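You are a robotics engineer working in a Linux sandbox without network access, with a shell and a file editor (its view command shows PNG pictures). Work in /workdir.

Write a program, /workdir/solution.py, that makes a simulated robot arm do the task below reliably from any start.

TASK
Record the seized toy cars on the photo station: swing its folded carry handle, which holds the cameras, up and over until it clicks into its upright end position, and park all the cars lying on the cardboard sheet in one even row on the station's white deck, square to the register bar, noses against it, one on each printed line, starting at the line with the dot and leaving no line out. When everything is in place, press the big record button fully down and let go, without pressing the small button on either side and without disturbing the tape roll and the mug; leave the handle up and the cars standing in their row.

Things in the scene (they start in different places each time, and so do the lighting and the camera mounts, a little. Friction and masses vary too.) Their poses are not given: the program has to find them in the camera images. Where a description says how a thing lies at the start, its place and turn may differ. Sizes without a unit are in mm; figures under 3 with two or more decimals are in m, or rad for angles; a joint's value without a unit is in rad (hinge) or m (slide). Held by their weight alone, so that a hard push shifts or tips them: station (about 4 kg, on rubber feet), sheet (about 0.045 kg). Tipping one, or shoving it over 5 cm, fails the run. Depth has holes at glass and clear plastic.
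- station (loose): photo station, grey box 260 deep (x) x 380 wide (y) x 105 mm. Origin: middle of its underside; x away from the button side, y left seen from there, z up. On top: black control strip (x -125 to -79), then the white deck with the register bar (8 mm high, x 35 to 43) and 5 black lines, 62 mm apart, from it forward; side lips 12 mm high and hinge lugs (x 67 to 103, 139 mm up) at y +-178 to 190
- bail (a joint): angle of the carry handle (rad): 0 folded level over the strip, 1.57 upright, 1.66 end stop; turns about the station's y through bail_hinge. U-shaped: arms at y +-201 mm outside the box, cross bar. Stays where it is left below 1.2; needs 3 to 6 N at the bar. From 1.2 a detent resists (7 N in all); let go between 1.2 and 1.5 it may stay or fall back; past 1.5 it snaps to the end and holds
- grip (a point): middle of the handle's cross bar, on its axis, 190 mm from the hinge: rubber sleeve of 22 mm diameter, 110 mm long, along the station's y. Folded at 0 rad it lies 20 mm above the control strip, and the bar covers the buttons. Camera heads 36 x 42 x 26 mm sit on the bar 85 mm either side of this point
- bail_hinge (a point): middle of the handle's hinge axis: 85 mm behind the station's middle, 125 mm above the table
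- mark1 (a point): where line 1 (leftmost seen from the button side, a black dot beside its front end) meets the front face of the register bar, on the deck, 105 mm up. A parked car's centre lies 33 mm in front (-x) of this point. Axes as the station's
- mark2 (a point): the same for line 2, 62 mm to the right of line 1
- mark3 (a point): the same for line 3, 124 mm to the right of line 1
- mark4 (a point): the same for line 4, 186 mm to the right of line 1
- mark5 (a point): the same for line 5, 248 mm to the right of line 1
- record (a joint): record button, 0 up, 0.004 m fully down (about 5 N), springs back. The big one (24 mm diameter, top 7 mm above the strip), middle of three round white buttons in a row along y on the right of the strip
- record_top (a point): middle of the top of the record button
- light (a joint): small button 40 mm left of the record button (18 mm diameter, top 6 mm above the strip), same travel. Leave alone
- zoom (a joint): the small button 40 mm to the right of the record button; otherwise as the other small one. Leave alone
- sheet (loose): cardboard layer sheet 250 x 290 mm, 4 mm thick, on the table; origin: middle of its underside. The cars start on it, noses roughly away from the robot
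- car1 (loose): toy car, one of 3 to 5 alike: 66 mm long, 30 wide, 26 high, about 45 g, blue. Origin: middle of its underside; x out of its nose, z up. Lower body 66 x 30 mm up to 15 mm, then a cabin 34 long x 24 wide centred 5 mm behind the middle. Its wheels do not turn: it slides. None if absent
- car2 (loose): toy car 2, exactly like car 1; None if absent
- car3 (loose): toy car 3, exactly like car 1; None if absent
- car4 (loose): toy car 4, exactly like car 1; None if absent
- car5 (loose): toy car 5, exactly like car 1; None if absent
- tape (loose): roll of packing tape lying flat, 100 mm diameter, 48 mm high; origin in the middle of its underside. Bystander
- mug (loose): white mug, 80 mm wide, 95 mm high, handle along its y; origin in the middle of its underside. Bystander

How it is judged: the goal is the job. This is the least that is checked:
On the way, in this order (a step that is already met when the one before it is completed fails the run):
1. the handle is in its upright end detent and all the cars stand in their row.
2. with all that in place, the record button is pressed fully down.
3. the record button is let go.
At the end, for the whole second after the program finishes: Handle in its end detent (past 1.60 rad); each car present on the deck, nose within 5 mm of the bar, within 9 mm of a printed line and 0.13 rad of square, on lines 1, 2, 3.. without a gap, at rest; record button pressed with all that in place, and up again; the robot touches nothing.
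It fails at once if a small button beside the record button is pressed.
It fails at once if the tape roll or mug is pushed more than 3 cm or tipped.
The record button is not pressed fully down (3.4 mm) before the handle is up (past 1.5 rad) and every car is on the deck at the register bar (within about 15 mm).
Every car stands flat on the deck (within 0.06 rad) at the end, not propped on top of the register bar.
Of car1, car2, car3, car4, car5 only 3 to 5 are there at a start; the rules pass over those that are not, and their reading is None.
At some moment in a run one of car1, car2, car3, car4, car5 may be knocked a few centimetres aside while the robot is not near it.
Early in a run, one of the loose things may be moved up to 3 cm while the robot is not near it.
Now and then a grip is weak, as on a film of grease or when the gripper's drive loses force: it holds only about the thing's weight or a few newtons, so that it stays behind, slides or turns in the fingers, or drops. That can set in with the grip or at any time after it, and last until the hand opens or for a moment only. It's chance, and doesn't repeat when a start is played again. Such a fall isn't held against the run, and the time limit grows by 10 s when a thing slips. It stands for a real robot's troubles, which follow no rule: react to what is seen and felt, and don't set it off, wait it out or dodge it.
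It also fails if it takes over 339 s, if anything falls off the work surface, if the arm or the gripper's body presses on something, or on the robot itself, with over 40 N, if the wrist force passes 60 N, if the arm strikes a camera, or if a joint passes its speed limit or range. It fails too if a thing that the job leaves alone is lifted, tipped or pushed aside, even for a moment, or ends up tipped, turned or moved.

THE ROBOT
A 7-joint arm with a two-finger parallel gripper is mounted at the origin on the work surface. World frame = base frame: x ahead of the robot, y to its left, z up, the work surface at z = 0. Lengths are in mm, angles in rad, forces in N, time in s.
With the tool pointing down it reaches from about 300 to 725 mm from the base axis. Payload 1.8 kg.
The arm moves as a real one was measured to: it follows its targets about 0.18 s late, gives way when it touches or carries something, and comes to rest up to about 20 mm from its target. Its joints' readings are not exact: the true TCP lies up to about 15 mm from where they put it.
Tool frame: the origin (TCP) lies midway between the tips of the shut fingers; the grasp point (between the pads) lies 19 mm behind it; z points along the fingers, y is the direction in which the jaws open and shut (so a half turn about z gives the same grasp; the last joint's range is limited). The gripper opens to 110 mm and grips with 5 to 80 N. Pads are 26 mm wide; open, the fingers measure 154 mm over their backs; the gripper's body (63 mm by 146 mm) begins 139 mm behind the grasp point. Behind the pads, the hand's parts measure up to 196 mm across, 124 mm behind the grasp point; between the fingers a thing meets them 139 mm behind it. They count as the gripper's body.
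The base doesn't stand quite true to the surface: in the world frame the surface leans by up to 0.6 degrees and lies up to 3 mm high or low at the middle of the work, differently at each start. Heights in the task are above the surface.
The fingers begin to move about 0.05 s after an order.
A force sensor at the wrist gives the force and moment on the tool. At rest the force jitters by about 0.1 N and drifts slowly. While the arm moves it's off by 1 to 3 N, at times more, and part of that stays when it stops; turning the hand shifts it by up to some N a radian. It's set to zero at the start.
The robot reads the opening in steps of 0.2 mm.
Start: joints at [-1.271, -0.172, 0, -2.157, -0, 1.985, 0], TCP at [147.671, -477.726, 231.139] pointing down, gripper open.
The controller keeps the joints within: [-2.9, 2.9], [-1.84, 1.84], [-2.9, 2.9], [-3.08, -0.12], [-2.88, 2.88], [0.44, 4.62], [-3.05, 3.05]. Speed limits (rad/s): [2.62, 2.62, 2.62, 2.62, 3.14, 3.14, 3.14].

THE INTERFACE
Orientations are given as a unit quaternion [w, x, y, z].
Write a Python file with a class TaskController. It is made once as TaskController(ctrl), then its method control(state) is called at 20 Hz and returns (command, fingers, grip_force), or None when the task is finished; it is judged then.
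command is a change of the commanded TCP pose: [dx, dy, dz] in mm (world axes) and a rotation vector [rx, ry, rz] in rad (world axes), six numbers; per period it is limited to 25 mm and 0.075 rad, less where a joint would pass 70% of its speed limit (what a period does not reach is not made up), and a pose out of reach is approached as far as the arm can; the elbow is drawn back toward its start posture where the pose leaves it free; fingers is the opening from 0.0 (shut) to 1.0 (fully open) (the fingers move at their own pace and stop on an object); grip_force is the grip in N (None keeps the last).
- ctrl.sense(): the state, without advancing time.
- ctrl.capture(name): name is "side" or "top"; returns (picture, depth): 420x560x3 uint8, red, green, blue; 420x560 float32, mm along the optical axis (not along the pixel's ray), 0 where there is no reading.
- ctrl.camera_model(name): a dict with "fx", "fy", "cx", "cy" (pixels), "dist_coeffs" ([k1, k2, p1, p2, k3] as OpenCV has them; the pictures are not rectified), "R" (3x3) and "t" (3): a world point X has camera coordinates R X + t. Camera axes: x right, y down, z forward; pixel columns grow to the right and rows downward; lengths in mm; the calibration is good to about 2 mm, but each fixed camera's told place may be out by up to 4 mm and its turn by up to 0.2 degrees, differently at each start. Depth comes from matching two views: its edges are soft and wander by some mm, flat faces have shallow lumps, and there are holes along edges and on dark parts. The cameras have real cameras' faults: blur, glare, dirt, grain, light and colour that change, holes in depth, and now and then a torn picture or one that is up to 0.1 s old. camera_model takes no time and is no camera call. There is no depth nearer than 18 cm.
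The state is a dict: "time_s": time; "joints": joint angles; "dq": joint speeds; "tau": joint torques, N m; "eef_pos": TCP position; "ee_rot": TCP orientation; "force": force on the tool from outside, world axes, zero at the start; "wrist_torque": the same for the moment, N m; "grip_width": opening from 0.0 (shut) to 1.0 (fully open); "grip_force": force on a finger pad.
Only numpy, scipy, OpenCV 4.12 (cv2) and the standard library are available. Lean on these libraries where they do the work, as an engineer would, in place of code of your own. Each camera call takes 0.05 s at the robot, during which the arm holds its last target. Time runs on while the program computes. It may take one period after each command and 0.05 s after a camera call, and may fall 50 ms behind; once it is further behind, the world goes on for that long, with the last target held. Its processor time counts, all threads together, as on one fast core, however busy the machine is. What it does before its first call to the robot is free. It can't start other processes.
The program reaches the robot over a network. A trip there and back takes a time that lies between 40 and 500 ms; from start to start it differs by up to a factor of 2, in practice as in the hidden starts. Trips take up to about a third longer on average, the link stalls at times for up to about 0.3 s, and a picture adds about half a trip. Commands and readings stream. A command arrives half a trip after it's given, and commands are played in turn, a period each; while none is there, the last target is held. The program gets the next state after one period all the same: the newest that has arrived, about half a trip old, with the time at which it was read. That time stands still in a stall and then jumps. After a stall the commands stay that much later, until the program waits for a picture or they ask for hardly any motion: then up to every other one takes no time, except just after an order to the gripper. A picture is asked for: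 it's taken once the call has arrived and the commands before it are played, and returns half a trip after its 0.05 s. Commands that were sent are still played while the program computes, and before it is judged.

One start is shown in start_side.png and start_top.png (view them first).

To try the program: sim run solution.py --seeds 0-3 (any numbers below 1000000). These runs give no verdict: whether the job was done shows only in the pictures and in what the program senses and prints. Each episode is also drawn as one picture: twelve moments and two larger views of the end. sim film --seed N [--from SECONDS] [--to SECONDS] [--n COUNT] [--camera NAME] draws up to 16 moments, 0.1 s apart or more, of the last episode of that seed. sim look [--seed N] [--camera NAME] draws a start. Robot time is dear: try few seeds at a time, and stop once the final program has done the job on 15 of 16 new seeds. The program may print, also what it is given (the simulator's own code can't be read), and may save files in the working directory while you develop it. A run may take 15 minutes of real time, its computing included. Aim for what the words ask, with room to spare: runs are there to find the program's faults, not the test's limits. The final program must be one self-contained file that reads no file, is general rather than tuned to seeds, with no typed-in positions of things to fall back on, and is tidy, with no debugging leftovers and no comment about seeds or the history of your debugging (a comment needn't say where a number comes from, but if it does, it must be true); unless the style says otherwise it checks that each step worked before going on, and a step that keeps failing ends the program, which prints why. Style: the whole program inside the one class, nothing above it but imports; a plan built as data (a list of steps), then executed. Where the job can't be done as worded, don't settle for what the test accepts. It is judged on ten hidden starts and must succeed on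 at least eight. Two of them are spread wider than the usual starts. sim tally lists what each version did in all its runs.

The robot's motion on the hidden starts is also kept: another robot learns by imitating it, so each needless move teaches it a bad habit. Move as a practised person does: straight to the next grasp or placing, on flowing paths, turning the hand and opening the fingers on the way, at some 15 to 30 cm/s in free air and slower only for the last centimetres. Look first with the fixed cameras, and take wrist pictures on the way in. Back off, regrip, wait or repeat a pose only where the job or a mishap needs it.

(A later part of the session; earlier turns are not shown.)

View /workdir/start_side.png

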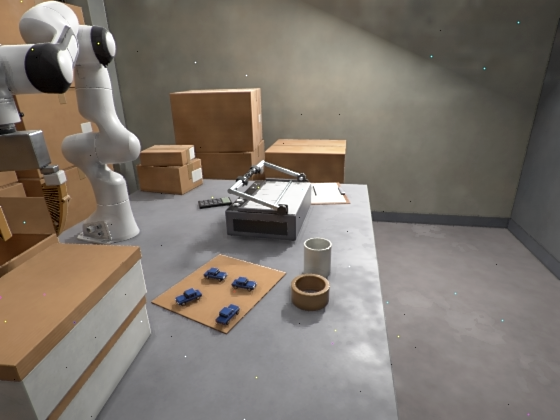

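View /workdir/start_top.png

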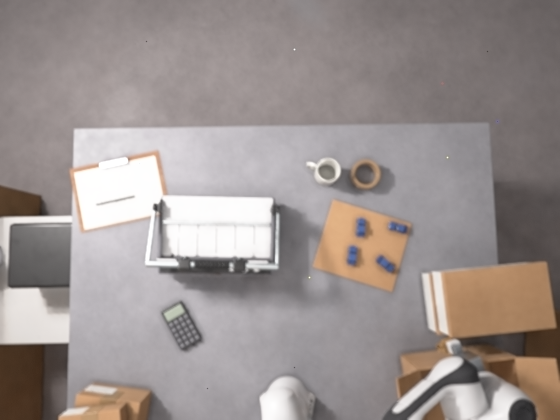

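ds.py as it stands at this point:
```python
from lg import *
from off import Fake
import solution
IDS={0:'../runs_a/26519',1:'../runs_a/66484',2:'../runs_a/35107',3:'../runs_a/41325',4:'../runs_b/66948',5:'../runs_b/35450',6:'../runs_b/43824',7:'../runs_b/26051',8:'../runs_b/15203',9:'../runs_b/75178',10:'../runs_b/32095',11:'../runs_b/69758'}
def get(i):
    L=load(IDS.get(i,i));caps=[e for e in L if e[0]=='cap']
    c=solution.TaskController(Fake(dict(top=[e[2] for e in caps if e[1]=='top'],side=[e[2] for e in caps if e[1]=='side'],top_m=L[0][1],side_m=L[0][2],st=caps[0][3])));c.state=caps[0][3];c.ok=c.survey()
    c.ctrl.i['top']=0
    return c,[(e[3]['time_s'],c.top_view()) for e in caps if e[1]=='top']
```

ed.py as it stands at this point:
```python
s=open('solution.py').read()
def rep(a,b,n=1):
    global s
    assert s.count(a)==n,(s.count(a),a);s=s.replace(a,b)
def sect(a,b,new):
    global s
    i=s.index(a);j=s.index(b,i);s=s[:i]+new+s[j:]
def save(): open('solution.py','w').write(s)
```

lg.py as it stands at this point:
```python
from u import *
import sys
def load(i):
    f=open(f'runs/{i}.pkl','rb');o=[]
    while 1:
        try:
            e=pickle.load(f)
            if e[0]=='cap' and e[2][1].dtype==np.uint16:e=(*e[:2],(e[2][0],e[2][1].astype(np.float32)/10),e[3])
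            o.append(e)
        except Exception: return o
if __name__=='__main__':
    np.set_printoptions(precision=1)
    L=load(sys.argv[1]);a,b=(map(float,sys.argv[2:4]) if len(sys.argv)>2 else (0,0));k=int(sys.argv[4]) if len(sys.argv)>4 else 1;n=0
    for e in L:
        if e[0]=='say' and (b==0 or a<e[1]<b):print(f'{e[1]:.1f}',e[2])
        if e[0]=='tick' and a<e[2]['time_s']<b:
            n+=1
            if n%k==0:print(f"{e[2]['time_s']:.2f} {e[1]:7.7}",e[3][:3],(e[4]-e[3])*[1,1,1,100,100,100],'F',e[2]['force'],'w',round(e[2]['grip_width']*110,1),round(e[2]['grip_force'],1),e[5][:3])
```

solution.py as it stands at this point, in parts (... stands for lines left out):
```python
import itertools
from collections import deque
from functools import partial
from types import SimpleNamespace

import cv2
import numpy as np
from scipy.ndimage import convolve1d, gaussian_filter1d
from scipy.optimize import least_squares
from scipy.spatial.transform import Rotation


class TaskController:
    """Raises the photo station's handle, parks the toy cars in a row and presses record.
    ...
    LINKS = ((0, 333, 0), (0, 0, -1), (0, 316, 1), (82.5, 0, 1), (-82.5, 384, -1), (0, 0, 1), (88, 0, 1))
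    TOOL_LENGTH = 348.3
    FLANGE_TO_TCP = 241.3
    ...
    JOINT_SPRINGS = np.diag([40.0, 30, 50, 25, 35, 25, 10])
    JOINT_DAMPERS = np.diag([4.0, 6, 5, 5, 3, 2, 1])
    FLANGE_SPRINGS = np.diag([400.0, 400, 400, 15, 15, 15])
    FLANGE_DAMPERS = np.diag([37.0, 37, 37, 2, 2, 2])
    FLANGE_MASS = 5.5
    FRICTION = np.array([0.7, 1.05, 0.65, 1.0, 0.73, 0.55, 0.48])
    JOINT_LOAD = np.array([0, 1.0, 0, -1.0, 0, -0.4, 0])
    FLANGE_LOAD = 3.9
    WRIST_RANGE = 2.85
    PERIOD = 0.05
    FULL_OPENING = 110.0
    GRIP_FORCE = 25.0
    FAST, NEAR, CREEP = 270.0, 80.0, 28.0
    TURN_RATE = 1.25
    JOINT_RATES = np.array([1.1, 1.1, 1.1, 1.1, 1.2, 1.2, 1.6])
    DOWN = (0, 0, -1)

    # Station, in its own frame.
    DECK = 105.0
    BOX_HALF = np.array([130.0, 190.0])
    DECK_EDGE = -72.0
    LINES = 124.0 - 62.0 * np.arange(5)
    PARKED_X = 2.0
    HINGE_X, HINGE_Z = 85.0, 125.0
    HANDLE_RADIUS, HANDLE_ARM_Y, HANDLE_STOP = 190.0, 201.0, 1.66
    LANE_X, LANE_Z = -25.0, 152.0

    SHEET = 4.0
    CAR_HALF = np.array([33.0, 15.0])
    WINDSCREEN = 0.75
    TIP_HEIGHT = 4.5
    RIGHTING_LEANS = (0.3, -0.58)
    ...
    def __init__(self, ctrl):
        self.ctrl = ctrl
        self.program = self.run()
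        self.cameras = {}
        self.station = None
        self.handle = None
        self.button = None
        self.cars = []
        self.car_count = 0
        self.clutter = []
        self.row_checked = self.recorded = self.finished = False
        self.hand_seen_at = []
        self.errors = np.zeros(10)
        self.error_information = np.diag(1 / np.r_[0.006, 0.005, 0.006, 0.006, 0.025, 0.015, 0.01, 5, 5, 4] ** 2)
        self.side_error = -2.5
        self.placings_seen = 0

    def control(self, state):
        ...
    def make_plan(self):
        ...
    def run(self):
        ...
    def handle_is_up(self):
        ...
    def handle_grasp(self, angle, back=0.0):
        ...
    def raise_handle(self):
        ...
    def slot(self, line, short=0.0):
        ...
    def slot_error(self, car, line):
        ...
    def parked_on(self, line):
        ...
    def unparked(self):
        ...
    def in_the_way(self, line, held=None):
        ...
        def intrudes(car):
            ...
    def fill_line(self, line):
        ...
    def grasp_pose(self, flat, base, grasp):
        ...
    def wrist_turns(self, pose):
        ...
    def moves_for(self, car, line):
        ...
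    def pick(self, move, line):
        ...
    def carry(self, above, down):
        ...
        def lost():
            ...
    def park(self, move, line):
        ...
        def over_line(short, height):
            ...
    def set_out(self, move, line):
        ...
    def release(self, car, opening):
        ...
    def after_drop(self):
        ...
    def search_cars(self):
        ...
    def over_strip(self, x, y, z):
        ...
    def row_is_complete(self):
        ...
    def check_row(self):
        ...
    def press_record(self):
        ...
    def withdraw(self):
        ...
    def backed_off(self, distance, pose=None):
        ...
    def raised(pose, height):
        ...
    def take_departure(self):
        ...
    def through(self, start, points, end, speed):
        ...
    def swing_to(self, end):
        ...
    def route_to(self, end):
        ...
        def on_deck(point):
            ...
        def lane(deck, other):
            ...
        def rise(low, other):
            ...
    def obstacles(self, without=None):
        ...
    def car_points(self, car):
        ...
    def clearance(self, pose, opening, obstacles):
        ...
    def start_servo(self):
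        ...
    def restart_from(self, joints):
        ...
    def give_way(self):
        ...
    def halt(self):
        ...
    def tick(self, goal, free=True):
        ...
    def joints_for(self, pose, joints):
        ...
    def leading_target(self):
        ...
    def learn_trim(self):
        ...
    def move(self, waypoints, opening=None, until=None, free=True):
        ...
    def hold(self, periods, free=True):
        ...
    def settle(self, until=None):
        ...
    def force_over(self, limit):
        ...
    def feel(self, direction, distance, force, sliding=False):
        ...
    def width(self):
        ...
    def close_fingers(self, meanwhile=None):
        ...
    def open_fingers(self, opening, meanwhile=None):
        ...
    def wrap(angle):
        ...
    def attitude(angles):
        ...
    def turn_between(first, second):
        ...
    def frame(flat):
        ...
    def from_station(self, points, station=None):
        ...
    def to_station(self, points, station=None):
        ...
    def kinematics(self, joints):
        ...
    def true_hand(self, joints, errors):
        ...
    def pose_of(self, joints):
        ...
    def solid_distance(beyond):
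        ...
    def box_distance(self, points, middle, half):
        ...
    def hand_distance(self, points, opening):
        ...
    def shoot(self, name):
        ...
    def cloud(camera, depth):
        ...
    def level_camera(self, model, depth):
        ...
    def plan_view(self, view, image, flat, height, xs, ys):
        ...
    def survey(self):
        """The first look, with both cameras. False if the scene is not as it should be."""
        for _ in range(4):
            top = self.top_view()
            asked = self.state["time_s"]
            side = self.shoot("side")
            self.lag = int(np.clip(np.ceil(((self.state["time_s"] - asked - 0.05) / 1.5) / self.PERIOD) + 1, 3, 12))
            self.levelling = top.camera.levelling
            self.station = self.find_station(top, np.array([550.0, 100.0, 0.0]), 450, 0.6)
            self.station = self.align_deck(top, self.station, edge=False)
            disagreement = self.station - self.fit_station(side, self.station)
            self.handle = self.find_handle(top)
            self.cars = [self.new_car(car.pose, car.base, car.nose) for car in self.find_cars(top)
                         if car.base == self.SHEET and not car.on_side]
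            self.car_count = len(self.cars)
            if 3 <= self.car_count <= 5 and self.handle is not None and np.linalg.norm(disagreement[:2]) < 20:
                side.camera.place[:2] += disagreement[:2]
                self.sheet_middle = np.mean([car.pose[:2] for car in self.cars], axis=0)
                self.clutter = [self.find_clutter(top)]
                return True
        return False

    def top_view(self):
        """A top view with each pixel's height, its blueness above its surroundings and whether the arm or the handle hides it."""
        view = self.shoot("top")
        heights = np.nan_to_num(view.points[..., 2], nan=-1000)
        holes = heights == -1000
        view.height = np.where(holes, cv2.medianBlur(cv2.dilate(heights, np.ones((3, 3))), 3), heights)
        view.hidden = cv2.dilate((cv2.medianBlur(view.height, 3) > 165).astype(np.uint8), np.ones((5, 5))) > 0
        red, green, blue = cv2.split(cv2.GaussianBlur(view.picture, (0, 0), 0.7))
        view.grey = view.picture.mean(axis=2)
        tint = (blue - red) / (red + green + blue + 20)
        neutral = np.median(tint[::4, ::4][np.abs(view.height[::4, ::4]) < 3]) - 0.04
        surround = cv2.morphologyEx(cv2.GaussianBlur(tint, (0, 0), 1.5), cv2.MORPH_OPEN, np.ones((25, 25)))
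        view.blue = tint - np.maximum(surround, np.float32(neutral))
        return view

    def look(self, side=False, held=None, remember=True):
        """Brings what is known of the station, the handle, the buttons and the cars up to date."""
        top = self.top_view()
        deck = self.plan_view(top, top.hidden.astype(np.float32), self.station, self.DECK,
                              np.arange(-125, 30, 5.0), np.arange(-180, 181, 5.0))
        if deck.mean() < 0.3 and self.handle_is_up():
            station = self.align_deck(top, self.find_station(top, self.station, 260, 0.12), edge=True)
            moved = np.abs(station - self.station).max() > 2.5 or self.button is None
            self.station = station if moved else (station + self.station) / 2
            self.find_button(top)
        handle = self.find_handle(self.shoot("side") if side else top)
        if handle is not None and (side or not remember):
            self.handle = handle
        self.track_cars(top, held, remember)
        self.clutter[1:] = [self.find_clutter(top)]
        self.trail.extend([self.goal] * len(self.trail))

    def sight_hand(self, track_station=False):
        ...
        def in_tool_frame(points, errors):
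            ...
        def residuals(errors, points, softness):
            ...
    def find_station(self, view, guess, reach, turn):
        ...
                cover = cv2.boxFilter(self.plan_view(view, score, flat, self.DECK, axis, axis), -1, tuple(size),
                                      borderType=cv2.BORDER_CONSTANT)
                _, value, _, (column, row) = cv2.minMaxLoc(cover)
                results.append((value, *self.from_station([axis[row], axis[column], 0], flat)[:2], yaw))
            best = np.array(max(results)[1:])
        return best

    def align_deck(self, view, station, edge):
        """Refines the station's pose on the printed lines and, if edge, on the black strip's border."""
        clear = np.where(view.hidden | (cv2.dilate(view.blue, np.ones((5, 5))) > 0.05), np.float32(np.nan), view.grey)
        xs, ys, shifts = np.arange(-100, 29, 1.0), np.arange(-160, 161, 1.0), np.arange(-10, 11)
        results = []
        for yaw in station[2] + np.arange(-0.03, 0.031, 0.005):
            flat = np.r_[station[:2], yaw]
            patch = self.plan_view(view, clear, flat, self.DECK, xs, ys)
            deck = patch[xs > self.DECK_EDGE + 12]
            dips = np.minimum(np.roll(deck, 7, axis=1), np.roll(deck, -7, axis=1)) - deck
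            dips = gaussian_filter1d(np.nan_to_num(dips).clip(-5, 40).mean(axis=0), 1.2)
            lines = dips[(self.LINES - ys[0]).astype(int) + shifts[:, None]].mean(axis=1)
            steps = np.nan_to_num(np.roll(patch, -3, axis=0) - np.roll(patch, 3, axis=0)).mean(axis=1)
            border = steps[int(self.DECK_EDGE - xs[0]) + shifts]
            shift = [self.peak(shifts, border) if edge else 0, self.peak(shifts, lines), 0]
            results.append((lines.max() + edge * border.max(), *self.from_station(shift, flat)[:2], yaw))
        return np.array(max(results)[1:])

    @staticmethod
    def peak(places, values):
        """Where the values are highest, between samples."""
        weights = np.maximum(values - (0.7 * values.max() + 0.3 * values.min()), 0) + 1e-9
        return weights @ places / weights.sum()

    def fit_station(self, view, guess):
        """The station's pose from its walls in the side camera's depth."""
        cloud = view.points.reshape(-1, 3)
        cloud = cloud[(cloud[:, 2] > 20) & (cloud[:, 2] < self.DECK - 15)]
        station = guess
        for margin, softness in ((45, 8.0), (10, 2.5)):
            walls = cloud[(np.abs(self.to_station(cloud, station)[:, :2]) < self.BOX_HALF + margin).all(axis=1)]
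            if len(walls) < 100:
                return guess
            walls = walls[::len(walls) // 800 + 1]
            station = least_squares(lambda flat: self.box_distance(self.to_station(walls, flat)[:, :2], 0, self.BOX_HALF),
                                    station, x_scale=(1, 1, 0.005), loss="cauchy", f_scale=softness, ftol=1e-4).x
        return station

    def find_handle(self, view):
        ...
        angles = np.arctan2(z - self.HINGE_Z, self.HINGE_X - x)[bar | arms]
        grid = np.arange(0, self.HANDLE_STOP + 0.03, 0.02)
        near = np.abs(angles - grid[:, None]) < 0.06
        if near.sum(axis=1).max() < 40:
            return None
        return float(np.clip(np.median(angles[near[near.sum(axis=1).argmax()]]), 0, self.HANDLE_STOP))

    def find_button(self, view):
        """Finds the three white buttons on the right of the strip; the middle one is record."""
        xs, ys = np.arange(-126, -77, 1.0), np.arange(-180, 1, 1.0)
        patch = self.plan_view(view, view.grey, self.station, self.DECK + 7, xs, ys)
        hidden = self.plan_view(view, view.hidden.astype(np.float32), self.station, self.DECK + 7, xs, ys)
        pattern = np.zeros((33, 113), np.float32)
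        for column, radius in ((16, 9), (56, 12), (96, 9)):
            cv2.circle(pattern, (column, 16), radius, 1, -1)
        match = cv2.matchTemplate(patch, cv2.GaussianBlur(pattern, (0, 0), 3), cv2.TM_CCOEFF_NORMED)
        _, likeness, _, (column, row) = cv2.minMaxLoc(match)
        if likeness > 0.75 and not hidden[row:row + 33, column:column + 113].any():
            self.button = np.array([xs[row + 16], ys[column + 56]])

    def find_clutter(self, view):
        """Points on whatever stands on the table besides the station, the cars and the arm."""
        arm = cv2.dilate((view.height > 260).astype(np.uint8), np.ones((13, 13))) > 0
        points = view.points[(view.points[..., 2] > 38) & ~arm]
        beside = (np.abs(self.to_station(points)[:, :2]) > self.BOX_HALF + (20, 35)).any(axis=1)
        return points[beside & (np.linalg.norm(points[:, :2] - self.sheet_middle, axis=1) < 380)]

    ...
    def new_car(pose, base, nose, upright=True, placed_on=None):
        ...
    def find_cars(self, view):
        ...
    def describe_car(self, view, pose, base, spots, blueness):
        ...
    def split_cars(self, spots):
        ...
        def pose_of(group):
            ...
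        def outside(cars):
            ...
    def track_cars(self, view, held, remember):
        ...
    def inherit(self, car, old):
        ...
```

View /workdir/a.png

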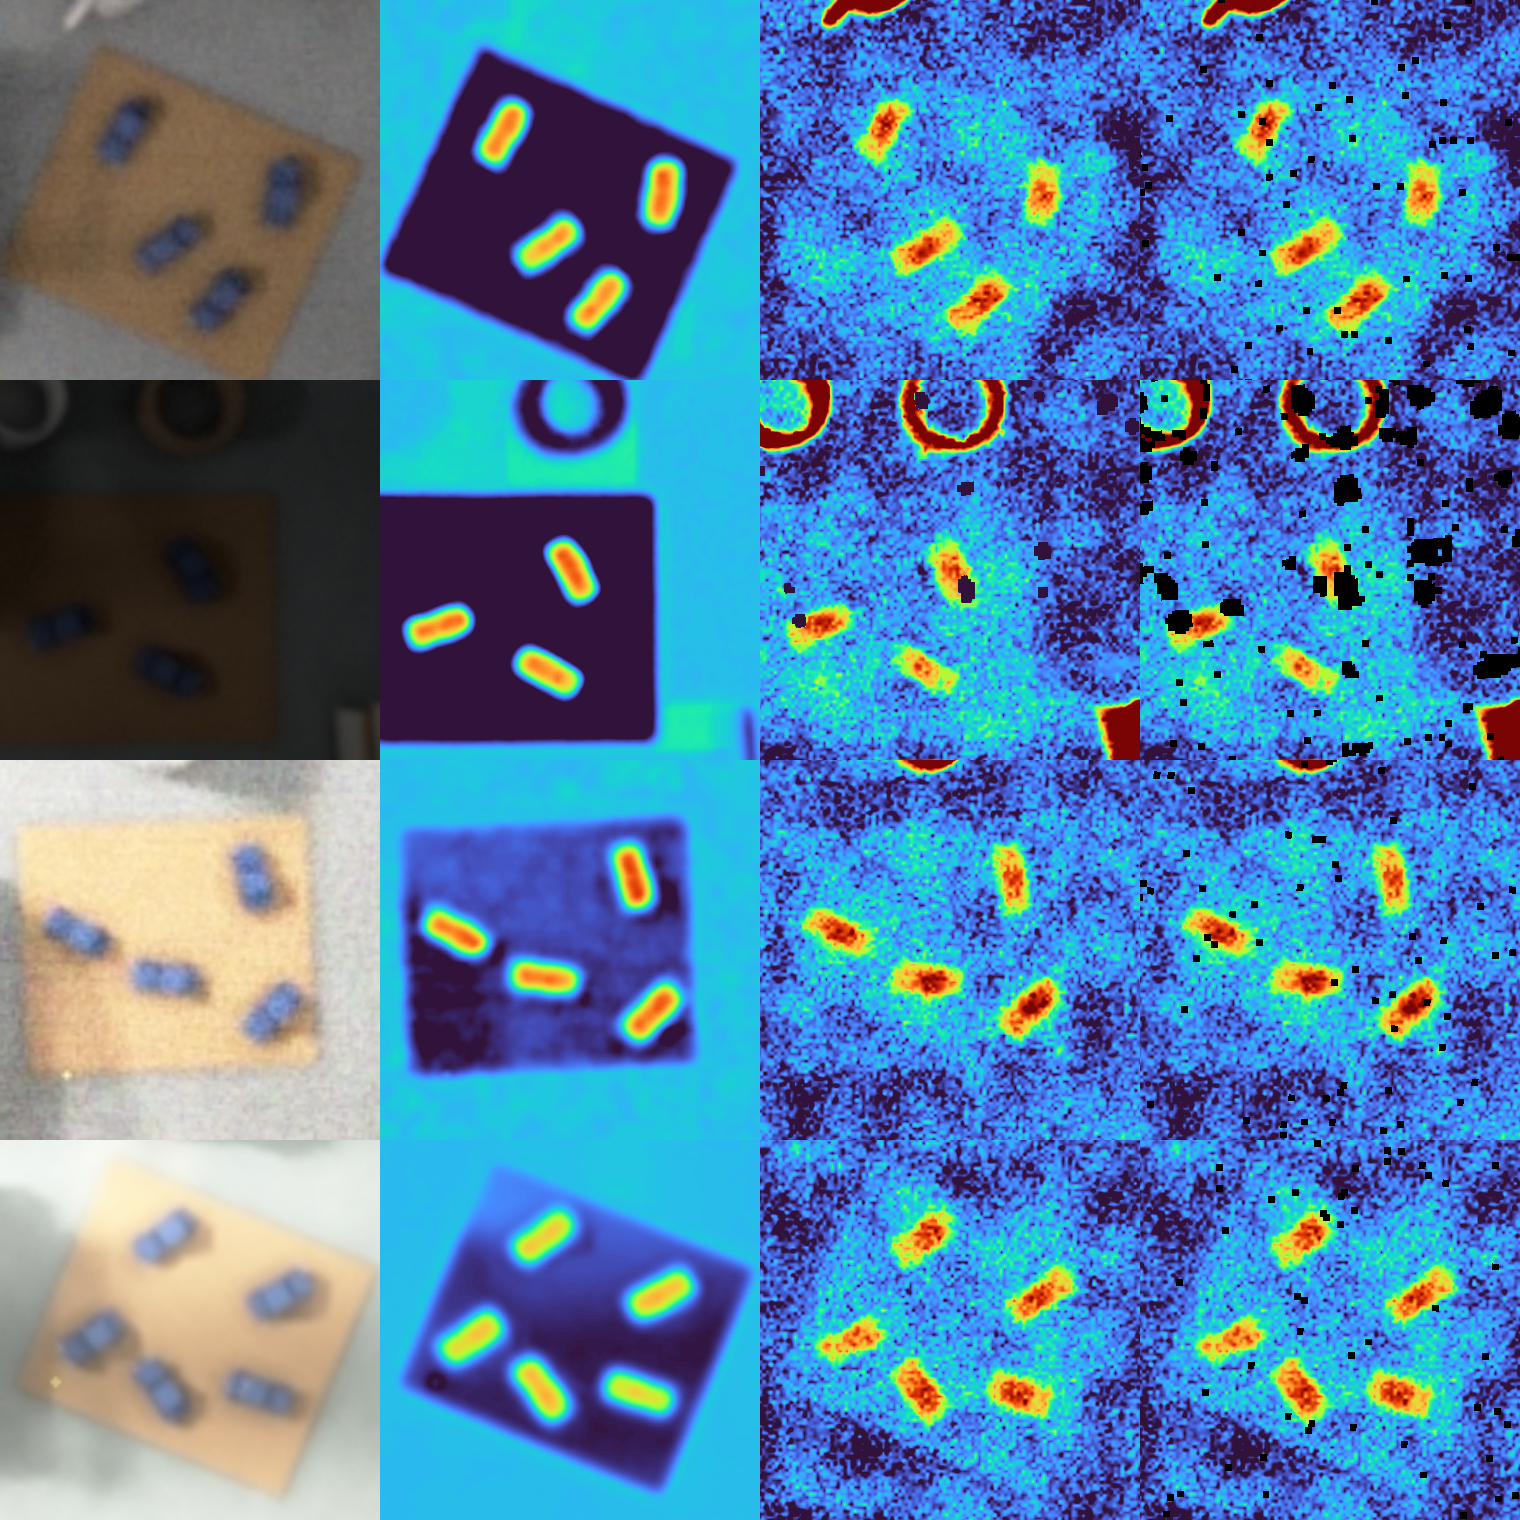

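```bash
cd /workdir && cat > st.py <<'E'
from ds import *
T=solution.TaskController;od=T.describe_car
rows=[]
def d(s,view,pose,base,spots,bl):
    c=od(s,view,pose,base,spots,bl);a,b,_=s.to_station(spots,pose).T
    c.f=(base,a.std(),b.std(),-np.polyfit(a/30,b,2)[0],c.nose,bl,len(spots));return c
T.describe_car=d
for i in list(range(12))+['66484','35107','26519']:
    try:c,vs=get(i)
    except Exception as e: print(i,e);continue
    F=np.array([x.f for t,v in vs for x in c.find_cars(v)])
    print(i,c.ok,c.car_count,[len(c.find_cars(v)) for t,v in vs])
    for b in (4,105):
        G=F[F[:,0]==b][:,1:]
        if len(G):print('    ',b,len(G),G.min(0),np.median(G,0),G.max(0))
E
python3 st.py
```

```text
0 True 5 [5, 5, 1, 4, 3, 3, 3, 2, 3, 2, 4, 2, 5, 5]
     4 24 [15.3   5.97 -0.57  1.13  0.18 99.  ] [ 15.77   6.35   0.77   1.81   0.2  107.  ] [ 16.66   6.7    2.32   2.23   0.21 121.  ]
     105 23 [ 16.52   6.9   -1.87   1.26   0.07 141.  ] [ 17.48   7.19  -0.63   1.58   0.14 146.  ] [ 18.04   7.65   0.78   1.68   0.19 165.  ]
1 True 4 [4, 4, 1, 3, 1, 2, 2, 1, 3, 4, 3, 1, 4, 4]
     4 16 [ 15.42   6.11  -0.42   1.36   0.18 101.  ] [ 16.14   6.37   0.35   1.55   0.22 107.  ] [ 16.89   6.71   1.96   1.73   0.23 113.  ]
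     105 21 [ 16.44   6.75  -1.47   2.13   0.13 130.  ] [ 16.71   6.88  -0.16   2.35   0.14 138.  ] [ 17.73   7.17   1.23   2.49   0.17 141.  ]
2 True 3 [3, 3, 0, 2, 1, 1, 1, 2, 2, 0, 3, 3]
     4 11 [15.1   5.76 -1.    1.34  0.19 93.  ] [15.46  6.25  1.11  1.72  0.21 99.  ] [ 15.72   6.62   3.35   1.94   0.22 108.  ]
     105 10 [ 16.3    6.71  -1.46   1.17   0.16 132.  ] [ 16.63   6.91  -0.41   2.     0.17 136.5 ] [ 16.93   7.32   1.04   2.4    0.18 145.  ]
3 True 4 [4, 4, 1, 3, 1, 2, 2, 1, 3, 1, 4, 4]
     4 15 [ 15.62   6.27  -1.53   1.1    0.2  104.  ] [ 16.11   6.52  -0.28   1.4    0.22 108.  ] [ 16.39   6.85   1.74   2.11   0.23 114.  ]
     105 15 [ 16.41   6.82  -1.05   1.28   0.17 134.  ] [ 16.93   7.09   0.52   1.67   0.18 138.  ] [ 17.09   7.6    2.21   1.89   0.2  148.  ]
4 True 4 [4, 4, 0, 3, 1, 2, 3, 1, 3, 1, 4, 4]
     4 15 [15.62  5.87 -0.77  1.65  0.16 97.  ] [ 16.15   6.41   0.56   2.07   0.18 106.  ] [ 16.32   7.38   1.3    2.29   0.21 125.  ]
     105 15 [ 16.18   6.49  -1.66   1.45   0.14 127.  ] [ 16.92   6.86  -0.18   1.73   0.15 132.  ] [ 17.31   7.03   0.56   1.91   0.16 136.  ]
5 True 5 [5, 5, 2, 4, 1, 3, 3, 2, 3, 2, 4, 2, 5, 5]
     4 23 [ 15.53   6.19  -1.77   1.03   0.19 102.  ] [ 15.75   6.53   0.62   1.21   0.21 108.  ] [ 16.25   7.03   1.98   1.67   0.22 117.  ]
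     105 23 [ 17.04   6.78  -0.32   1.51   0.16 135.  ] [ 17.44   7.04   0.56   1.76   0.17 143.  ] [ 17.88   7.4    2.12   1.89   0.19 152.  ]
6 True 3 [4, 4, 1, 3, 2, 2, 2, 2, 1, 1, 1, 3, 0, 4, 4, 4, 0, 4, 0, 4, 4, 2, 2, 3, 3, 4, 2, 1, 4, 4]
     4 31 [ 8.53  4.76 -2.43  0.    0.15 43.  ] [ 15.61   6.17   1.15   1.44   0.19 102.  ] [ 16.23   7.44   4.64   2.55   0.22 122.  ]
     105 44 [ 15.26   6.18  -2.5    0.03   0.17 122.  ] [ 16.51   6.73   0.34   1.6    0.18 131.5 ] [ 16.99   8.44   2.47   1.89   0.2  164.  ]
7 True 3 [3, 3, 1, 2, 1, 1, 2, 0, 3, 3]
     4 10 [ 15.49   5.86  -1.29   1.63   0.2  100.  ] [ 16.19   6.24  -0.76   1.85   0.21 109.5 ] [ 16.56   6.87  -0.1    2.12   0.22 119.  ]
     105 9 [ 16.49   6.59  -0.49   1.29   0.17 127.  ] [ 16.57   6.8    0.79   1.71   0.18 135.  ] [ 16.99   6.97   1.18   1.82   0.18 138.  ]
8 False 1 [3, 3, 3, 2]
     4 11 [ 10.35   3.82 -11.19   0.     0.19  40.  ] [14.92  6.15  0.32  1.86  0.2  90.  ] [ 15.84   6.9   12.07   2.75   0.22 102.  ]
9 True 4 [4, 4, 1, 3, 3, 4, 3, 3, 2, 2, 2, 4, 3, 3, 2, 4, 3, 2, 2, 1, 2, 2, 3, 3, 2, 2, 3, 1]
     4 48 [15.25  5.82 -1.63  0.92  0.19 95.  ] [ 15.81   6.19   0.     1.54   0.21 101.5 ] [ 16.34   6.62   1.93   1.96   0.23 108.  ]
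     105 25 [ 15.76   6.57  -1.87   0.76   0.15 122.  ] [ 16.8    6.89   0.35   1.95   0.16 135.  ] [ 18.19   7.68   2.2    2.26   0.18 168.  ]
10 True 3 [3, 3, 1, 2, 1, 1, 2, 0, 3, 3]
     4 10 [ 15.75   6.54  -1.59   0.99   0.21 106.  ] [ 15.99   6.76  -0.45   1.22   0.22 111.  ] [ 16.29   6.94   1.24   1.57   0.23 113.  ]
     105 9 [ 16.77   7.17  -1.1    1.31   0.19 141.  ] [ 16.95   7.39   0.19   1.39   0.19 146.  ] [ 17.24   7.65   2.05   1.43   0.2  151.  ]
11 True 5 [5, 5, 2, 4, 2, 3, 5, 3, 4, 3, 3, 3, 3, 4, 2, 2, 1, 5, 1, 5, 3, 0, 3, 5, 0, 0, 3, 5, 2, 2, 3, 4, 3, 3, 3, 5, 2, 2, 0, 0, 4, 4, 3, 4, 4]
     4 50 [ 15.31   5.79  -0.25   1.14   0.13 100.  ] [ 15.93   6.33   1.08   1.46   0.14 105.  ] [ 16.69   7.07   2.18   1.91   0.17 123.  ]
     105 82 [ 8.22  6.47 -8.27  0.    0.06 64.  ] [ 16.95   6.8    0.04   1.61   0.09 133.  ] [ 17.36   7.29   2.59   2.2    0.14 143.  ]
66484 True 4 [4, 4, 4, 0, 4, 4]
     4 20 [10.23  4.72 -0.42  0.    0.15 50.  ] [ 15.83   6.36   0.23   1.46   0.22 105.5 ] [ 16.86   6.84   5.24   1.76   0.23 116.  ]
35107 True 3 [3, 3, 2, 2, 3, 1, 1, 3, 2, 3, 1, 2, 1, 1, 2, 1, 1, 1, 2, 0, 3, 3]
     4 29 [ 6.61  4.46 -2.11  0.    0.11 33.  ] [ 15.48   6.21   0.77   1.69   0.21 100.  ] [ 17.15   7.27   8.81   2.3    0.23 125.  ]
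     105 12 [ 16.09   6.74  -1.88   1.7    0.15 128.  ] [ 16.45   7.02  -0.59   1.97   0.18 137.5 ] [ 16.89   8.86   0.67   2.39   0.19 172.  ]
26519 True 5 [5, 5, 5, 5]
     4 20 [ 15.32   6.05   0.02   1.46   0.19 101.  ] [ 15.74   6.28   0.85   1.78   0.2  106.  ] [ 16.46   6.97   2.6    2.2    0.21 118.  ]
```

```bash
cd /workdir && cat > v3.py <<'E'
from ds import *
def mark(c,view,st,y,z,pitch,radii):
    xs,ys=np.arange(-135,-74,1.),np.arange(y-75,y+76,1.)
    patch=c.plan_view(view,view.grey,st,105+z,xs,ys);hid=c.plan_view(view,view.hidden.astype(np.float32),st,105+z,xs,ys)
    pat=np.zeros((33,2*pitch+33),np.float32)
    for k,r in enumerate(radii): cv2.circle(pat,(16+k*pitch,16),r,1,-1)
    m=cv2.matchTemplate(patch,cv2.GaussianBlur(pat,(0,0),3),cv2.TM_CCOEFF_NORMED)
    _,l,_,(a,b)=cv2.minMaxLoc(m)
    if hid[b:b+33,a:a+pat.shape[1]].any(): return None
    w=np.maximum(m-(l-.08),0);r,q=np.indices(m.shape);w*=(abs(r-b)<7)&(abs(q-a)<7)
    return np.array([xs[16]+(w*r).sum()/w.sum(),ys[16+pitch]+(w*q).sum()/w.sum(),l])
for i in range(12):
    c,vs=get(i);o=[]
    for t,v in vs[1:]:
        s0=c.find_station(v,c.station,260,.12);st=c.align_deck(v,s0,True)
        a,b=mark(c,v,st,-95,7,40,(9,12,9)),mark(c,v,st,95,2,25,(4,4,4))
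        if a is not None and b is not None:
            A,B=c.from_station([*a[:2],0],st),c.from_station([*b[:2],0],st);d=B-A
            o.append(np.r_[a,b,A[:2],np.hypot(*d[:2]),100*(np.arctan2(d[1],d[0])-np.pi/2),100*st[2]])
    if o:o=np.array(o);print(i,len(o),len(vs),np.median(o,0),'\n      sd',o.std(0),o[:,[2,5]].min(0))
E
python3 v3.py
```

```text
0 6 14 [-104.76  -94.59    0.93 -103.17   95.55    0.94  437.97  165.3   190.15  -12.87  -12.  ] 
      sd [0.24 0.06 0.01 0.24 0.06 0.   0.03 0.03 0.02 0.02 0.  ] [0.92 0.94]
1 6 14 [-105.69  -95.34    0.97 -104.76   94.6     0.94  419.82  158.53  189.94   10.02   10.5 ] 
      sd [0.02 0.1  0.   0.03 0.1  0.   0.03 0.01 0.02 0.02 0.  ] [0.96 0.93]
2 5 12 [-105.61  -94.61    0.95 -104.58   95.4     0.93  412.79  199.72  189.94  -11.06  -10.5 ] 
      sd [0.07 0.07 0.   0.14 0.07 0.   0.06 0.03 0.04 0.06 0.  ] [0.95 0.92]
3 4 12 [-104.45  -94.43    0.94 -102.57   95.94    0.96  453.39  167.93  190.38    1.01    2.  ] 
      sd [0.11 0.1  0.   0.15 0.12 0.   0.02 0.02 0.03 0.03 0.  ] [0.94 0.95]
4 3 12 [-105.48  -94.24    0.96 -103.95   95.51    0.92  451.62  127.59  189.76  -11.36  -10.5 ] 
      sd [0.1  0.23 0.   0.33 0.19 0.   0.06 0.02 0.04 0.02 0.24] [0.95 0.92]
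5 4 14 [-105.97  -94.51    0.95 -103.93   94.94    0.95  503.15   20.25  189.45   -6.58   -5.5 ] 
      sd [0.07 0.06 0.   0.08 0.05 0.   0.02 0.03 0.02 0.01 0.  ] [0.95 0.95]
6 15 30 [-104.73  -94.8     0.95 -103.47   94.92    0.93  436.15   91.04  189.73   -4.13   -3.5 ] 
      sd [0.19 0.16 0.   0.28 0.19 0.   0.07 0.03 0.07 0.06 0.2 ] [0.95 0.92]
7 3 10 [-104.64  -93.9     0.95 -102.61   95.52    0.93  470.83  122.24  189.42   -7.59   -6.5 ] 
      sd [0.06 0.04 0.   0.06 0.02 0.   0.03 0.03 0.03 0.01 0.  ] [0.94 0.92]
9 9 28 [-102.96  -92.97    0.88  -96.66   96.59    0.91  412.87  137.07  189.55    5.29    8.5 ] 
      sd [0.9  0.71 0.01 0.91 0.66 0.01 0.06 0.06 0.13 0.09 0.91] [0.85 0.89]
10 3 10 [-103.82  -94.17    0.93 -101.9    95.67    0.92  421.15  169.3   189.82   -9.51   -8.5 ] 
      sd [0.16 0.02 0.   0.21 0.03 0.   0.01 0.01 0.02 0.03 0.  ] [0.93 0.92]
11 23 45 [-101.95  -92.43    0.83 -100.56   97.28    0.84  408.49  168.32  189.75  -12.09  -10.5 ] 
      sd [1.91 2.72 0.06 2.05 2.69 0.06 0.35 0.02 0.04 0.11 0.41] [0.79 0.72]
```

```bash
cd /workdir && cat > e1.py <<'E'
from ed import *
rep('''    DECK_EDGE = -72.0
''','''    BUTTONS, LAMPS = np.array([-105.0, -95.0, 112.0]), np.array([-103.5, 95.0, 107.0])
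''')
rep('''        self.button = None
        self.cars = []''','''        self.strip_seen = False
        self.cars = []''')
sect('    def align_deck(','    def fit_station(','''    def find_marks(self, view, station, middle, pitch, radii):
        """Where the middle one of three white spots in a row on the strip is, or None."""
        xs, ys = middle[0] + np.arange(-30, 31.0), middle[1] + np.arange(-pitch - 30, pitch + 31.0)
        patch = self.plan_view(view, view.grey, station, middle[2], xs, ys)
        hidden = self.plan_view(view, view.hidden.astype(np.float32), station, middle[2], xs, ys)
        pattern = np.zeros((33, 2 * pitch + 33), np.float32)
        for index, radius in enumerate(radii):
            cv2.circle(pattern, (16 + index * pitch, 16), radius, 1, -1)
        match = cv2.matchTemplate(patch, cv2.GaussianBlur(pattern, (0, 0), 3), cv2.TM_CCOEFF_NORMED)
        _, likeness, _, (column, row) = cv2.minMaxLoc(match)
        if likeness < 0.65 or hidden[row:row + 33, column:column + pattern.shape[1]].any():
            return None
        row, column = center_of_mass(np.maximum(match - likeness + 0.08, 0))
        return self.from_station([xs[16] + row, ys[16 + pitch] + column, 0], station)[:2]

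    def track_station(self, view):
        """Places the station by the buttons on its strip, and turns it by the lamps at the strip's other end."""
        outline = self.find_station(view, self.station, 260, 0.12)
        buttons = self.find_marks(view, outline, self.BUTTONS, 40, (9, 12, 9))
        if buttons is None:
            return
        lamps = self.find_marks(view, outline, self.LAMPS, 25, (4, 4, 4))
        if lamps is not None and abs(np.linalg.norm(lamps - buttons) - np.linalg.norm(self.LAMPS - self.BUTTONS)) < 3:
            yaw = np.arctan2(*(lamps - buttons)[::-1]) - np.arctan2(*(self.LAMPS - self.BUTTONS)[1::-1])
        else:
            yaw = outline[2] if abs(outline[2] - self.station[2]) > 0.04 else self.station[2]
        self.station = np.r_[buttons - self.from_station(self.BUTTONS, (0, 0, yaw))[:2], yaw]
        self.strip_seen = True

''')
sect('    def find_button(','    def find_clutter(','')
rep('convolve1d, gaussian_filter1d','center_of_mass, convolve1d')
rep('''            self.station = self.align_deck(top, self.station, edge=False)
''','')
sect('''        deck = self.plan_view(top, top.hidden''','''        handle = self.find_handle(self.shoot''','''        if self.handle_is_up():
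            self.track_station(top)
''')
sect('''        heights = np.nan_to_num(view.points''','''        view.hidden =''','''        holes = np.isnan(view.points[..., 2])
        _, nearest = cv2.distanceTransformWithLabels(holes.astype(np.uint8), cv2.DIST_L2, 3, labelType=cv2.DIST_LABEL_PIXEL)
        view.height = view.points[~holes, 2][nearest - 1]
''')
save()
E
python3 e1.py; cat > v4.py <<'E'
from ds import *
import time,re
for i in range(12):
    c,vs=get(i);s0=c.station.copy();c.cameras.pop('side');c.ctrl.i['side']=0;w=[c.fit_station(c.shoot('side'),s0) for k in range(3)];o=[];ol=[]
    for t,v in vs[2:]:
        c.strip_seen=False;t0=time.process_time();c.track_station(v);t0=time.process_time()-t0
        if c.strip_seen:o.append(c.station);ol.append(c.find_station(v,c.station,260,.12)-c.station)
    if not o: print(i,c.ok,c.car_count);continue
    o=np.array(o)*[1,1,100];m=np.median(o,0)
    L=load(IDS[i]);first=[re.search(r'L1\[(.*?)\]',e[2]).group(1) for e in L if e[0]=='say' and 'L1' in e[2]][1:2]
    print(i,c.ok,c.car_count,len(o),len(vs),round(t0,3),'rng',np.ptp(o,axis=0),'outl',s0*[1,1,100]-m,np.median(ol,0)*[1,1,100],'walls',w[0]*[1,1,100]-m,w[2]*[1,1,100]-m,first,[e[2][:24] for e in L if e[0]=='say'][0])
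E
python3 v4.py
```

```text
0 True 5 8 14 0.015 rng [0.05 0.08 0.06] outl [-1.42 -3.14  0.09] [0. 0. 0.] walls [-4.42 -3.51  0.38] [-4.52 -2.99  0.44] [' 0.2 -1.6 -0.8'] survey [554.6 246.6 -12.
1 True 4 8 14 0.013 rng [0.13 0.1  0.06] outl [-1.57 -2.68  0.18] [-1.77 -2.2   0.  ] walls [  6.01 -11.39   0.28] [  5.76 -10.87   0.22] ['-0.1 -3.  -1.7'] survey [512.1 264.3  12.
2 True 3 9 12 0.011 rng [1.   0.38 0.22] outl [-2.55 -3.87  0.19] [-2.21 -2.78  0.  ] walls [-0.66  2.25  0.27] [-1.64  2.27  0.5 ] ['-1.6 -7.3 -3. '] survey [526.7 283.1 -10.
3 True 4 6 12 0.009 rng [0.28 0.11 0.08] outl [-0.07 -4.37  0.2 ] [ 0.07 -2.    0.  ] walls [-0.22  5.48  0.16] [ 0.3   6.11 -0.68] [' 1.5 -3.7 -2.8'] survey [558.5 264.4   2.
4 True 4 5 12 0.013 rng [0.33 0.07 0.08] outl [-19.61   6.6    0.56] [-0.19 -1.99  1.  ] walls [-21.81   4.03   0.25] [-4.04 -4.78  0.52] ['-0.9  0.  -1.7'] survey [547.2 219.2 -10.
5 True 5 6 14 0.009 rng [0.6  0.73 0.83] outl [-3.11 -1.41  0.79] [-0.11 -2.    0.  ] walls [-4.78  0.16  0.78] [-4.63 -0.39  0.6 ] ['-1.  -4.1  1.5'] survey [612.4 108.8  -5.
6 True 3 23 30 0.012 rng [0.39 0.26 0.25] outl [-1.02 -0.15  1.35] [0. 0. 1.] walls [4.77 2.22 0.82] [4.49 2.31 0.69] [' 1.9 -2.1 -0.4'] survey [543.2 182.1  -3.
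7 True 3 5 10 0.012 rng [0.12 0.11 0.04] outl [-2.6  -0.98  0.81] [0. 0. 0.] walls [-4.54  1.48  0.52] [-4.1   1.19  0.9 ] [' 1.  -1.4 -0.6'] survey [580.8 209.2  -7.
8 True 3
9 True 4 24 28 0.009 rng [0.91 1.02 0.34] outl [-1.01 -2.62  0.88] [-2.85 -2.16  1.  ] walls [-11.13  -4.93   1.31] [-12.5   -4.82   1.12] ['-10.6   0.6   4.5'] survey [511.9 237.9   6.
10 True 3 5 10 0.009 rng [0.09 0.09 0.07] outl [ 0.07 -3.04 -0.27] [-0.26 -2.82  0.  ] walls [-7.14  1.59  0.61] [-7.59  1.73 -0.26] [' 2.4 -3.  -0.7'] survey [534.3 254.3  -8.
11 True 5 31 45 0.011 rng [1.45 0.4  0.33] outl [-3.14 -4.33  0.27] [-2.21 -1.76  0.  ] walls [ 6.4  -9.19 -0.32] [ 5.88 -9.46 -0.87] ['-8.6  1.5 -5.8'] survey [522.7 249.3 -14.
```

```bash
cd /workdir && cat last.txt | cut -c1-200 | head -90; python3 lg.py 75178 | cut -c1-220 | sed -n 1,40p
```

```text
seed 4: ran (53.2 s, 0.23 s of it while the program computed)
  peaks (forces smoothed over 0.04 s; joint_speed as a share of its limit): {'wrist_N': 14.66, 'joint_speed': 0.5}
  printed:
    ID 66948
    Done: handle up, 4 cars parked, record pressed.
seed 5: ran (64.32 s, 0.68 s of it while the program computed)
  peaks (forces smoothed over 0.04 s; joint_speed as a share of its limit): {'wrist_N': 14.72, 'joint_speed': 0.36}
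  printed:
    ID 35450
    Done: handle up, 5 cars parked, record pressed.
seed 6: ran (124.39 s, 1.28 s of it while the program computed)
  peaks (forces smoothed over 0.04 s; joint_speed as a share of its limit): {'wrist_N': 16.44, 'joint_speed': 0.48}
  printed:
    ID 43824
    36.6 s, park a car on line 1: another car has come onto the line.
    45.7 s, park a car on line 3: a car had to be set down for another grip.
    66.7 s, park a car on line 1: the fingers met something on the way down.
    74.4 s, park a car on line 1: the car was not between the fingers.
    86.3 s, park a car on line 1: a tumbled car had to be turned over.
    92.1 s, park a car on line 1: a car had to be set down for another grip.
    107.3 s, park a car on line 2: the fingers met something on the way down.
    Done: handle up, 3 cars parked, record pressed.
seed 7: ran (47.97 s, 0.39 s of it while the program computed)
  peaks (forces smoothed over 0.04 s; joint_speed as a share of its limit): {'wrist_N': 16.83, 'joint_speed': 0.52}
  printed:
    ID 26051
    Done: handle up, 3 cars parked, record pressed.
seed 8: ran (4.33 s, 0.23 s of it while the program computed)
  peaks (forces smoothed over 0.04 s; joint_speed as a share of its limit): {'wrist_N': 0.05, 'joint_speed': 0.0}
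  printed:
    ID 15203
    Giving up: the station, its handle and 3 to 5 cars were not found in the pictures.
seed 9: ran (107.17 s, 0.89 s of it while the program computed)
  peaks (forces smoothed over 0.04 s; joint_speed as a share of its limit): {'wrist_N': 14.67, 'joint_speed': 0.45}
  printed:
    ID 75178
    27.7 s, park a car on line 1: the car slipped out of the fingers.
    48.8 s, park a car on line 1: the car was not between the fingers.
    54.5 s, park a car on line 1: a car had to be set down for another grip.
    61.2 s, park a car on line 1: the car slipped out of the fingers.
    90.1 s, park a car on line 4: a car had to be set down for another grip.
    Giving up: could not park a car on line 1: it did not stay done.
seed 10: ran (48.85 s, 0.36 s of it while the program computed)
  peaks (forces smoothed over 0.04 s; joint_speed as a share of its limit): {'wrist_N': 13.57, 'joint_speed': 0.41}
  printed:
    ID 32095
    Done: handle up, 3 cars parked, record pressed.
seed 11: ran (147.48 s, 1.12 s of it while the program computed)
  peaks (forces smoothed over 0.04 s; joint_speed as a share of its limit): {'wrist_N': 14.4, 'joint_speed': 0.52}
  printed:
    ID 69758
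    38.4 s, park a car on line 1: another car has come onto the line.
    76.9 s, park a car on line 4: the car slipped out of the fingers.
    109.8 s, check the row: the row is not in order.
    131.5 s, park a car on line 1: only 4 of 5 cars can be seen.
    146.1 s, withdraw: the row was disturbed.
    Giving up: could not park a car on line 1: it did not stay done.
seed 4 drawn, picture: /workdir/pics/film_29_4.png
seed 5 drawn, picture: /workdir/pics/film_29_5.png
seed 6 drawn, picture: /workdir/pics/film_29_6.png
seed 7 drawn, picture: /workdir/pics/film_29_7.png
seed 9 drawn, picture: /workdir/pics/film_29_9.png
seed 10 drawn, picture: /workdir/pics/film_29_10.png
seed 11 drawn, picture: /workdir/pics/film_29_11.png
8 run
0.6 survey [511.9 237.9   6. ] 0.09161543470046019 lag 5 [ 622.3 -265.8   15.9]n1.6 [567.1 -89.6  63.1]n1.6 [ 522.5 -176.5   82.6]n1.3 [ 487.9 -284.7  135.8]n1.0
5.1 sight [ 2.8  8.  -0.2  0.3  1.   0.6] [ 2.2  0.5  2.1  1.2  8.7  8.3 -3.2  1.7  2.8 -1.2] [511.9 237.9   6. ]
7.1 closed 19.2 25.015957318246365 [ 4.8 -0.1 -0.2  0.1  0.1  1.2] [ 0.1  3.4 -2.3]
11.1 look [511.9 237.9   6. ] 1.59 None bias -2.5 [ 622.7 -265.4   13.8]n1.6 [ 487.9 -284.9  136.5]n1.3 [567.1 -88.8  64.6]n1.7 [ 522.3 -177.9   82.4]n1.6
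11.1 pick [ 622.7 -265.4    8.5   13.7    0.     0. ] (0, 0, 0) 54 True 70.5
15.0 sight [-1.3 10.  -2.3 -0.1  1.8  2.6] [  3.3   2.    5.   -6.2  18.5 -13.1  -4.1   9.    3.4   2.6] [511.9 237.9   6. ]
16.8 look [507.4 238.3   9. ] 1.59 [-103.  -92.] bias -2.5 [ 622.7 -265.4   13.8]n1.6 [567.4 -89.   63.8]n1.7 [ 487.9 -284.9  136.5]n1.3 [ 522.3 -177.9   82.4]n1.6
16.8 closed 27.6 24.99657154083252 [-1.1  1.1 -0.3 -0.  -0.1  0.2] [-1.1  0.1  2.8]
21.8 feel [1.  0.1 0. ] True [  6.5 125.3 109.8] [-3.1 -0.3  1.2] 27.6
21.8 feel [ 0  0 -1] True [  6.5 125.3 109.8] [-3.1 -0.3  1.2] 27.6
22.2 look [512.4 238.    5. ] 1.59 [-104.  -96.] bias -2.5 L1[-9.9  0.5  4. ]n1.6 [ 488.  -284.8  137.8]n1.3 [ 522.2 -178.4   82.5]n1.6 [567.  -89.5  63.9]n1.6
22.2 pick [498.3 362.  109.5   5.1   0.    0. ] (0, 0, 0) 54 True 16.1
24.2 look [512.5 237.8   4.5] 1.59 [-104.  -97.] bias -2.5 L1[-10.6   0.6   4.5]n1.6 [ 488.2 -284.7  134.6]n1.3 [567.2 -89.   63.1]n1.7 [ 522.3 -177.1   81.8]n1.7
24.2 closed 27.6 24.997635930776596 [-0.5 -1.  -0.5 -0.  -0.3 -0. ] [-0.4 -0.1  0.8]
27.7 look [507.2 238.4   8.5] 1.61 [-103.  -93.] bias -2.5 [ 488.5 -285.1  137.4]n1.3 [ 522.4 -177.3   82.4]n1.7 L1[ 6.5 -2.  -5.9]n1.9 [567.1 -88.9  64.4]n1.6
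27.7 pick [505.3 360.7 109.5   1.5   0.    0. ] (0, 0, 0) 54 True 12.5
30.6 look [511.2 238.1   6. ] 1.61 [-104.  -96.] bias -2.5 L1[-0.6 -1.3 -3.4]n1.9 [ 488.3 -284.5  136.7]n1.3 [567.3 -88.9  62.3]n1.6 [ 522.5 -177.3   82.4]n1.7
30.6 closed 26.9 24.9996280297637 [-0.8 -0.6 -0.3  0.1 -0.1 -0. ] [-0.2 -0.2  0.5]
33.0 feel [1.  0.1 0. ] True [  1.6 126.1 109.3] [-4.4 -0.8  1.8] 26.9
33.0 feel [ 0  0 -1] True [  1.6 126.1 109.3] [-4.4 -0.8  1.8] 26.9
33.5 look [511.6 238.2   5.8] 1.61 [-104.  -96.] bias -2.5 L1[-0.7 -0.1  0.2]n1.9 [ 488.  -284.2  136.8]n1.3 [ 522.5 -177.4   83.2]n1.7 [566.9 -89.8  63.8]n1.7
33.5 pick [566.9 -89.8   8.5  63.4   0.    0. ] (0, 0, 0) 54 True 18.2
37.5 look [507.9 238.2   7.8] 1.61 [-102.  -94.] bias -2.7 [566.9 -89.8  63.8]n1.7 L1[ 5.4 -0.3 -1.5]n2.0 [ 488.  -284.   137.2]n1.2 [ 522.5 -177.4   83.2]n1.7
37.5 closed 26.6 25.001099444925785 [-2.   1.2 -0.6 -0.  -0.3  0.3] [-1.2  0.4  3.6]
41.7 feel [1.  0.1 0. ] True [  5.   64.6 109.5] [-3.8 -0.1  1.4] 26.6
41.7 feel [ 0  0 -1] True [  5.   64.6 109.5] [-3.8 -0.1  1.4] 26.6
42.1 look [507.9 238.2   7.8] 1.61 [-102.  -94.] bias -2.7 L2[-0. -0.  0.]n1.7 [ 488.8 -284.4  135.7]n1.3 [ 522.1 -177.7   81.7]n1.7 L1[ 5.4 -0.3 -1.5]n2.0
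42.1 pick [505.6 362.2 109.5   3.6   0.    0. ] (0, 0, 0) 54 True 6.6
45.3 look [511.1 238.2   5.8] 1.61 [-104.  -96.] bias -2.7 L1[-0.4  0.1  0.5]n2.0 [ 488.7 -284.9  136.2]n1.2 [ 522.3 -177.9   82.4]n1.7 L2[-4.5  0.2  2. ]n1.7
45.6 closed 0.5 0.0 [-1.5 -1.9 -3.9 -0.1  0.1 -0.3] [-0.1  0.2 -0.2]
48.8 look [507.6 237.7   6.3] 1.6 [-101.  -95.] bias -5.0 L1[-39.1  35.9   1.1]n1.4 [ 488.6 -284.9  136.3]n1.3 L2[ 4.  -5.2  4.4]n1.8 [ 522.3 -177.5   82.3]n1.7
48.8 pick [460.6 395.  109.5  93.7   0.    0. ] (1.5707963267948966, 0, 0) 88 False 4.4
51.8 look [508.5 237.8   6.5] 1.6 [-102.  -95.] bias -5.0 L1[-39.6  35.9   0.9]n1.4 [ 487.9 -284.9  136.2]n1.3 L2[ 3.5 -5.4  1.3]n2.0 [ 522.4 -177.4   83.5]n1.7
51.8 closed 63.0 24.999454077333212 [-0.6 -0.7 -2.7 -0.  -0.2  0.3] [-0.5 -0.1  0.3]
54.0 feel [ 0  0 -1] True [-23.8 124.3 106.5] [-1.1  0.   3.4] 63.0
54.5 look [508.6 238.1   6.8] 1.6 [-102.  -95.] bias -5.0 L1[-23.8  -0.2  -0.2]n1.4 [ 487.8 -284.7  136.8]n1.3 [ 522.3 -177.3   83.3]n1.8 L2[ 5.5 -5.1 -1.4]n1.7
54.5 pick [478.5 360.2 109.5   3.7   0.    0. ] (0, 0, 0) 54 True 11.2
57.7 look [511.3 237.9   5.3] 1.6 [-103.  -96.] bias -5.0 L1[-28.3  -0.2   1.2]n1.4 [ 487.9 -284.7  135.8]n1.3 [ 522.2 -177.2   83. ]n1.8 L2[ 2.  -4.6  0.1]n1.7
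57.7 closed 27.1 24.99918982386589 [ 0.6  0.2 -2.1 -0.  -0.5 -0.4] [-0.3 -0.   0.1]
61.2 look [506.8 238.1   8.3] 1.61 [-102.  -93.] bias -5.0 [ 488.  -284.7  135.5]n1.3 L1[-16.4   1.6  -1.7]n1.8 L2[ 5.5 -5.9  1. ]n1.8 [ 522.4 -177.5   83.8]n1.8
```

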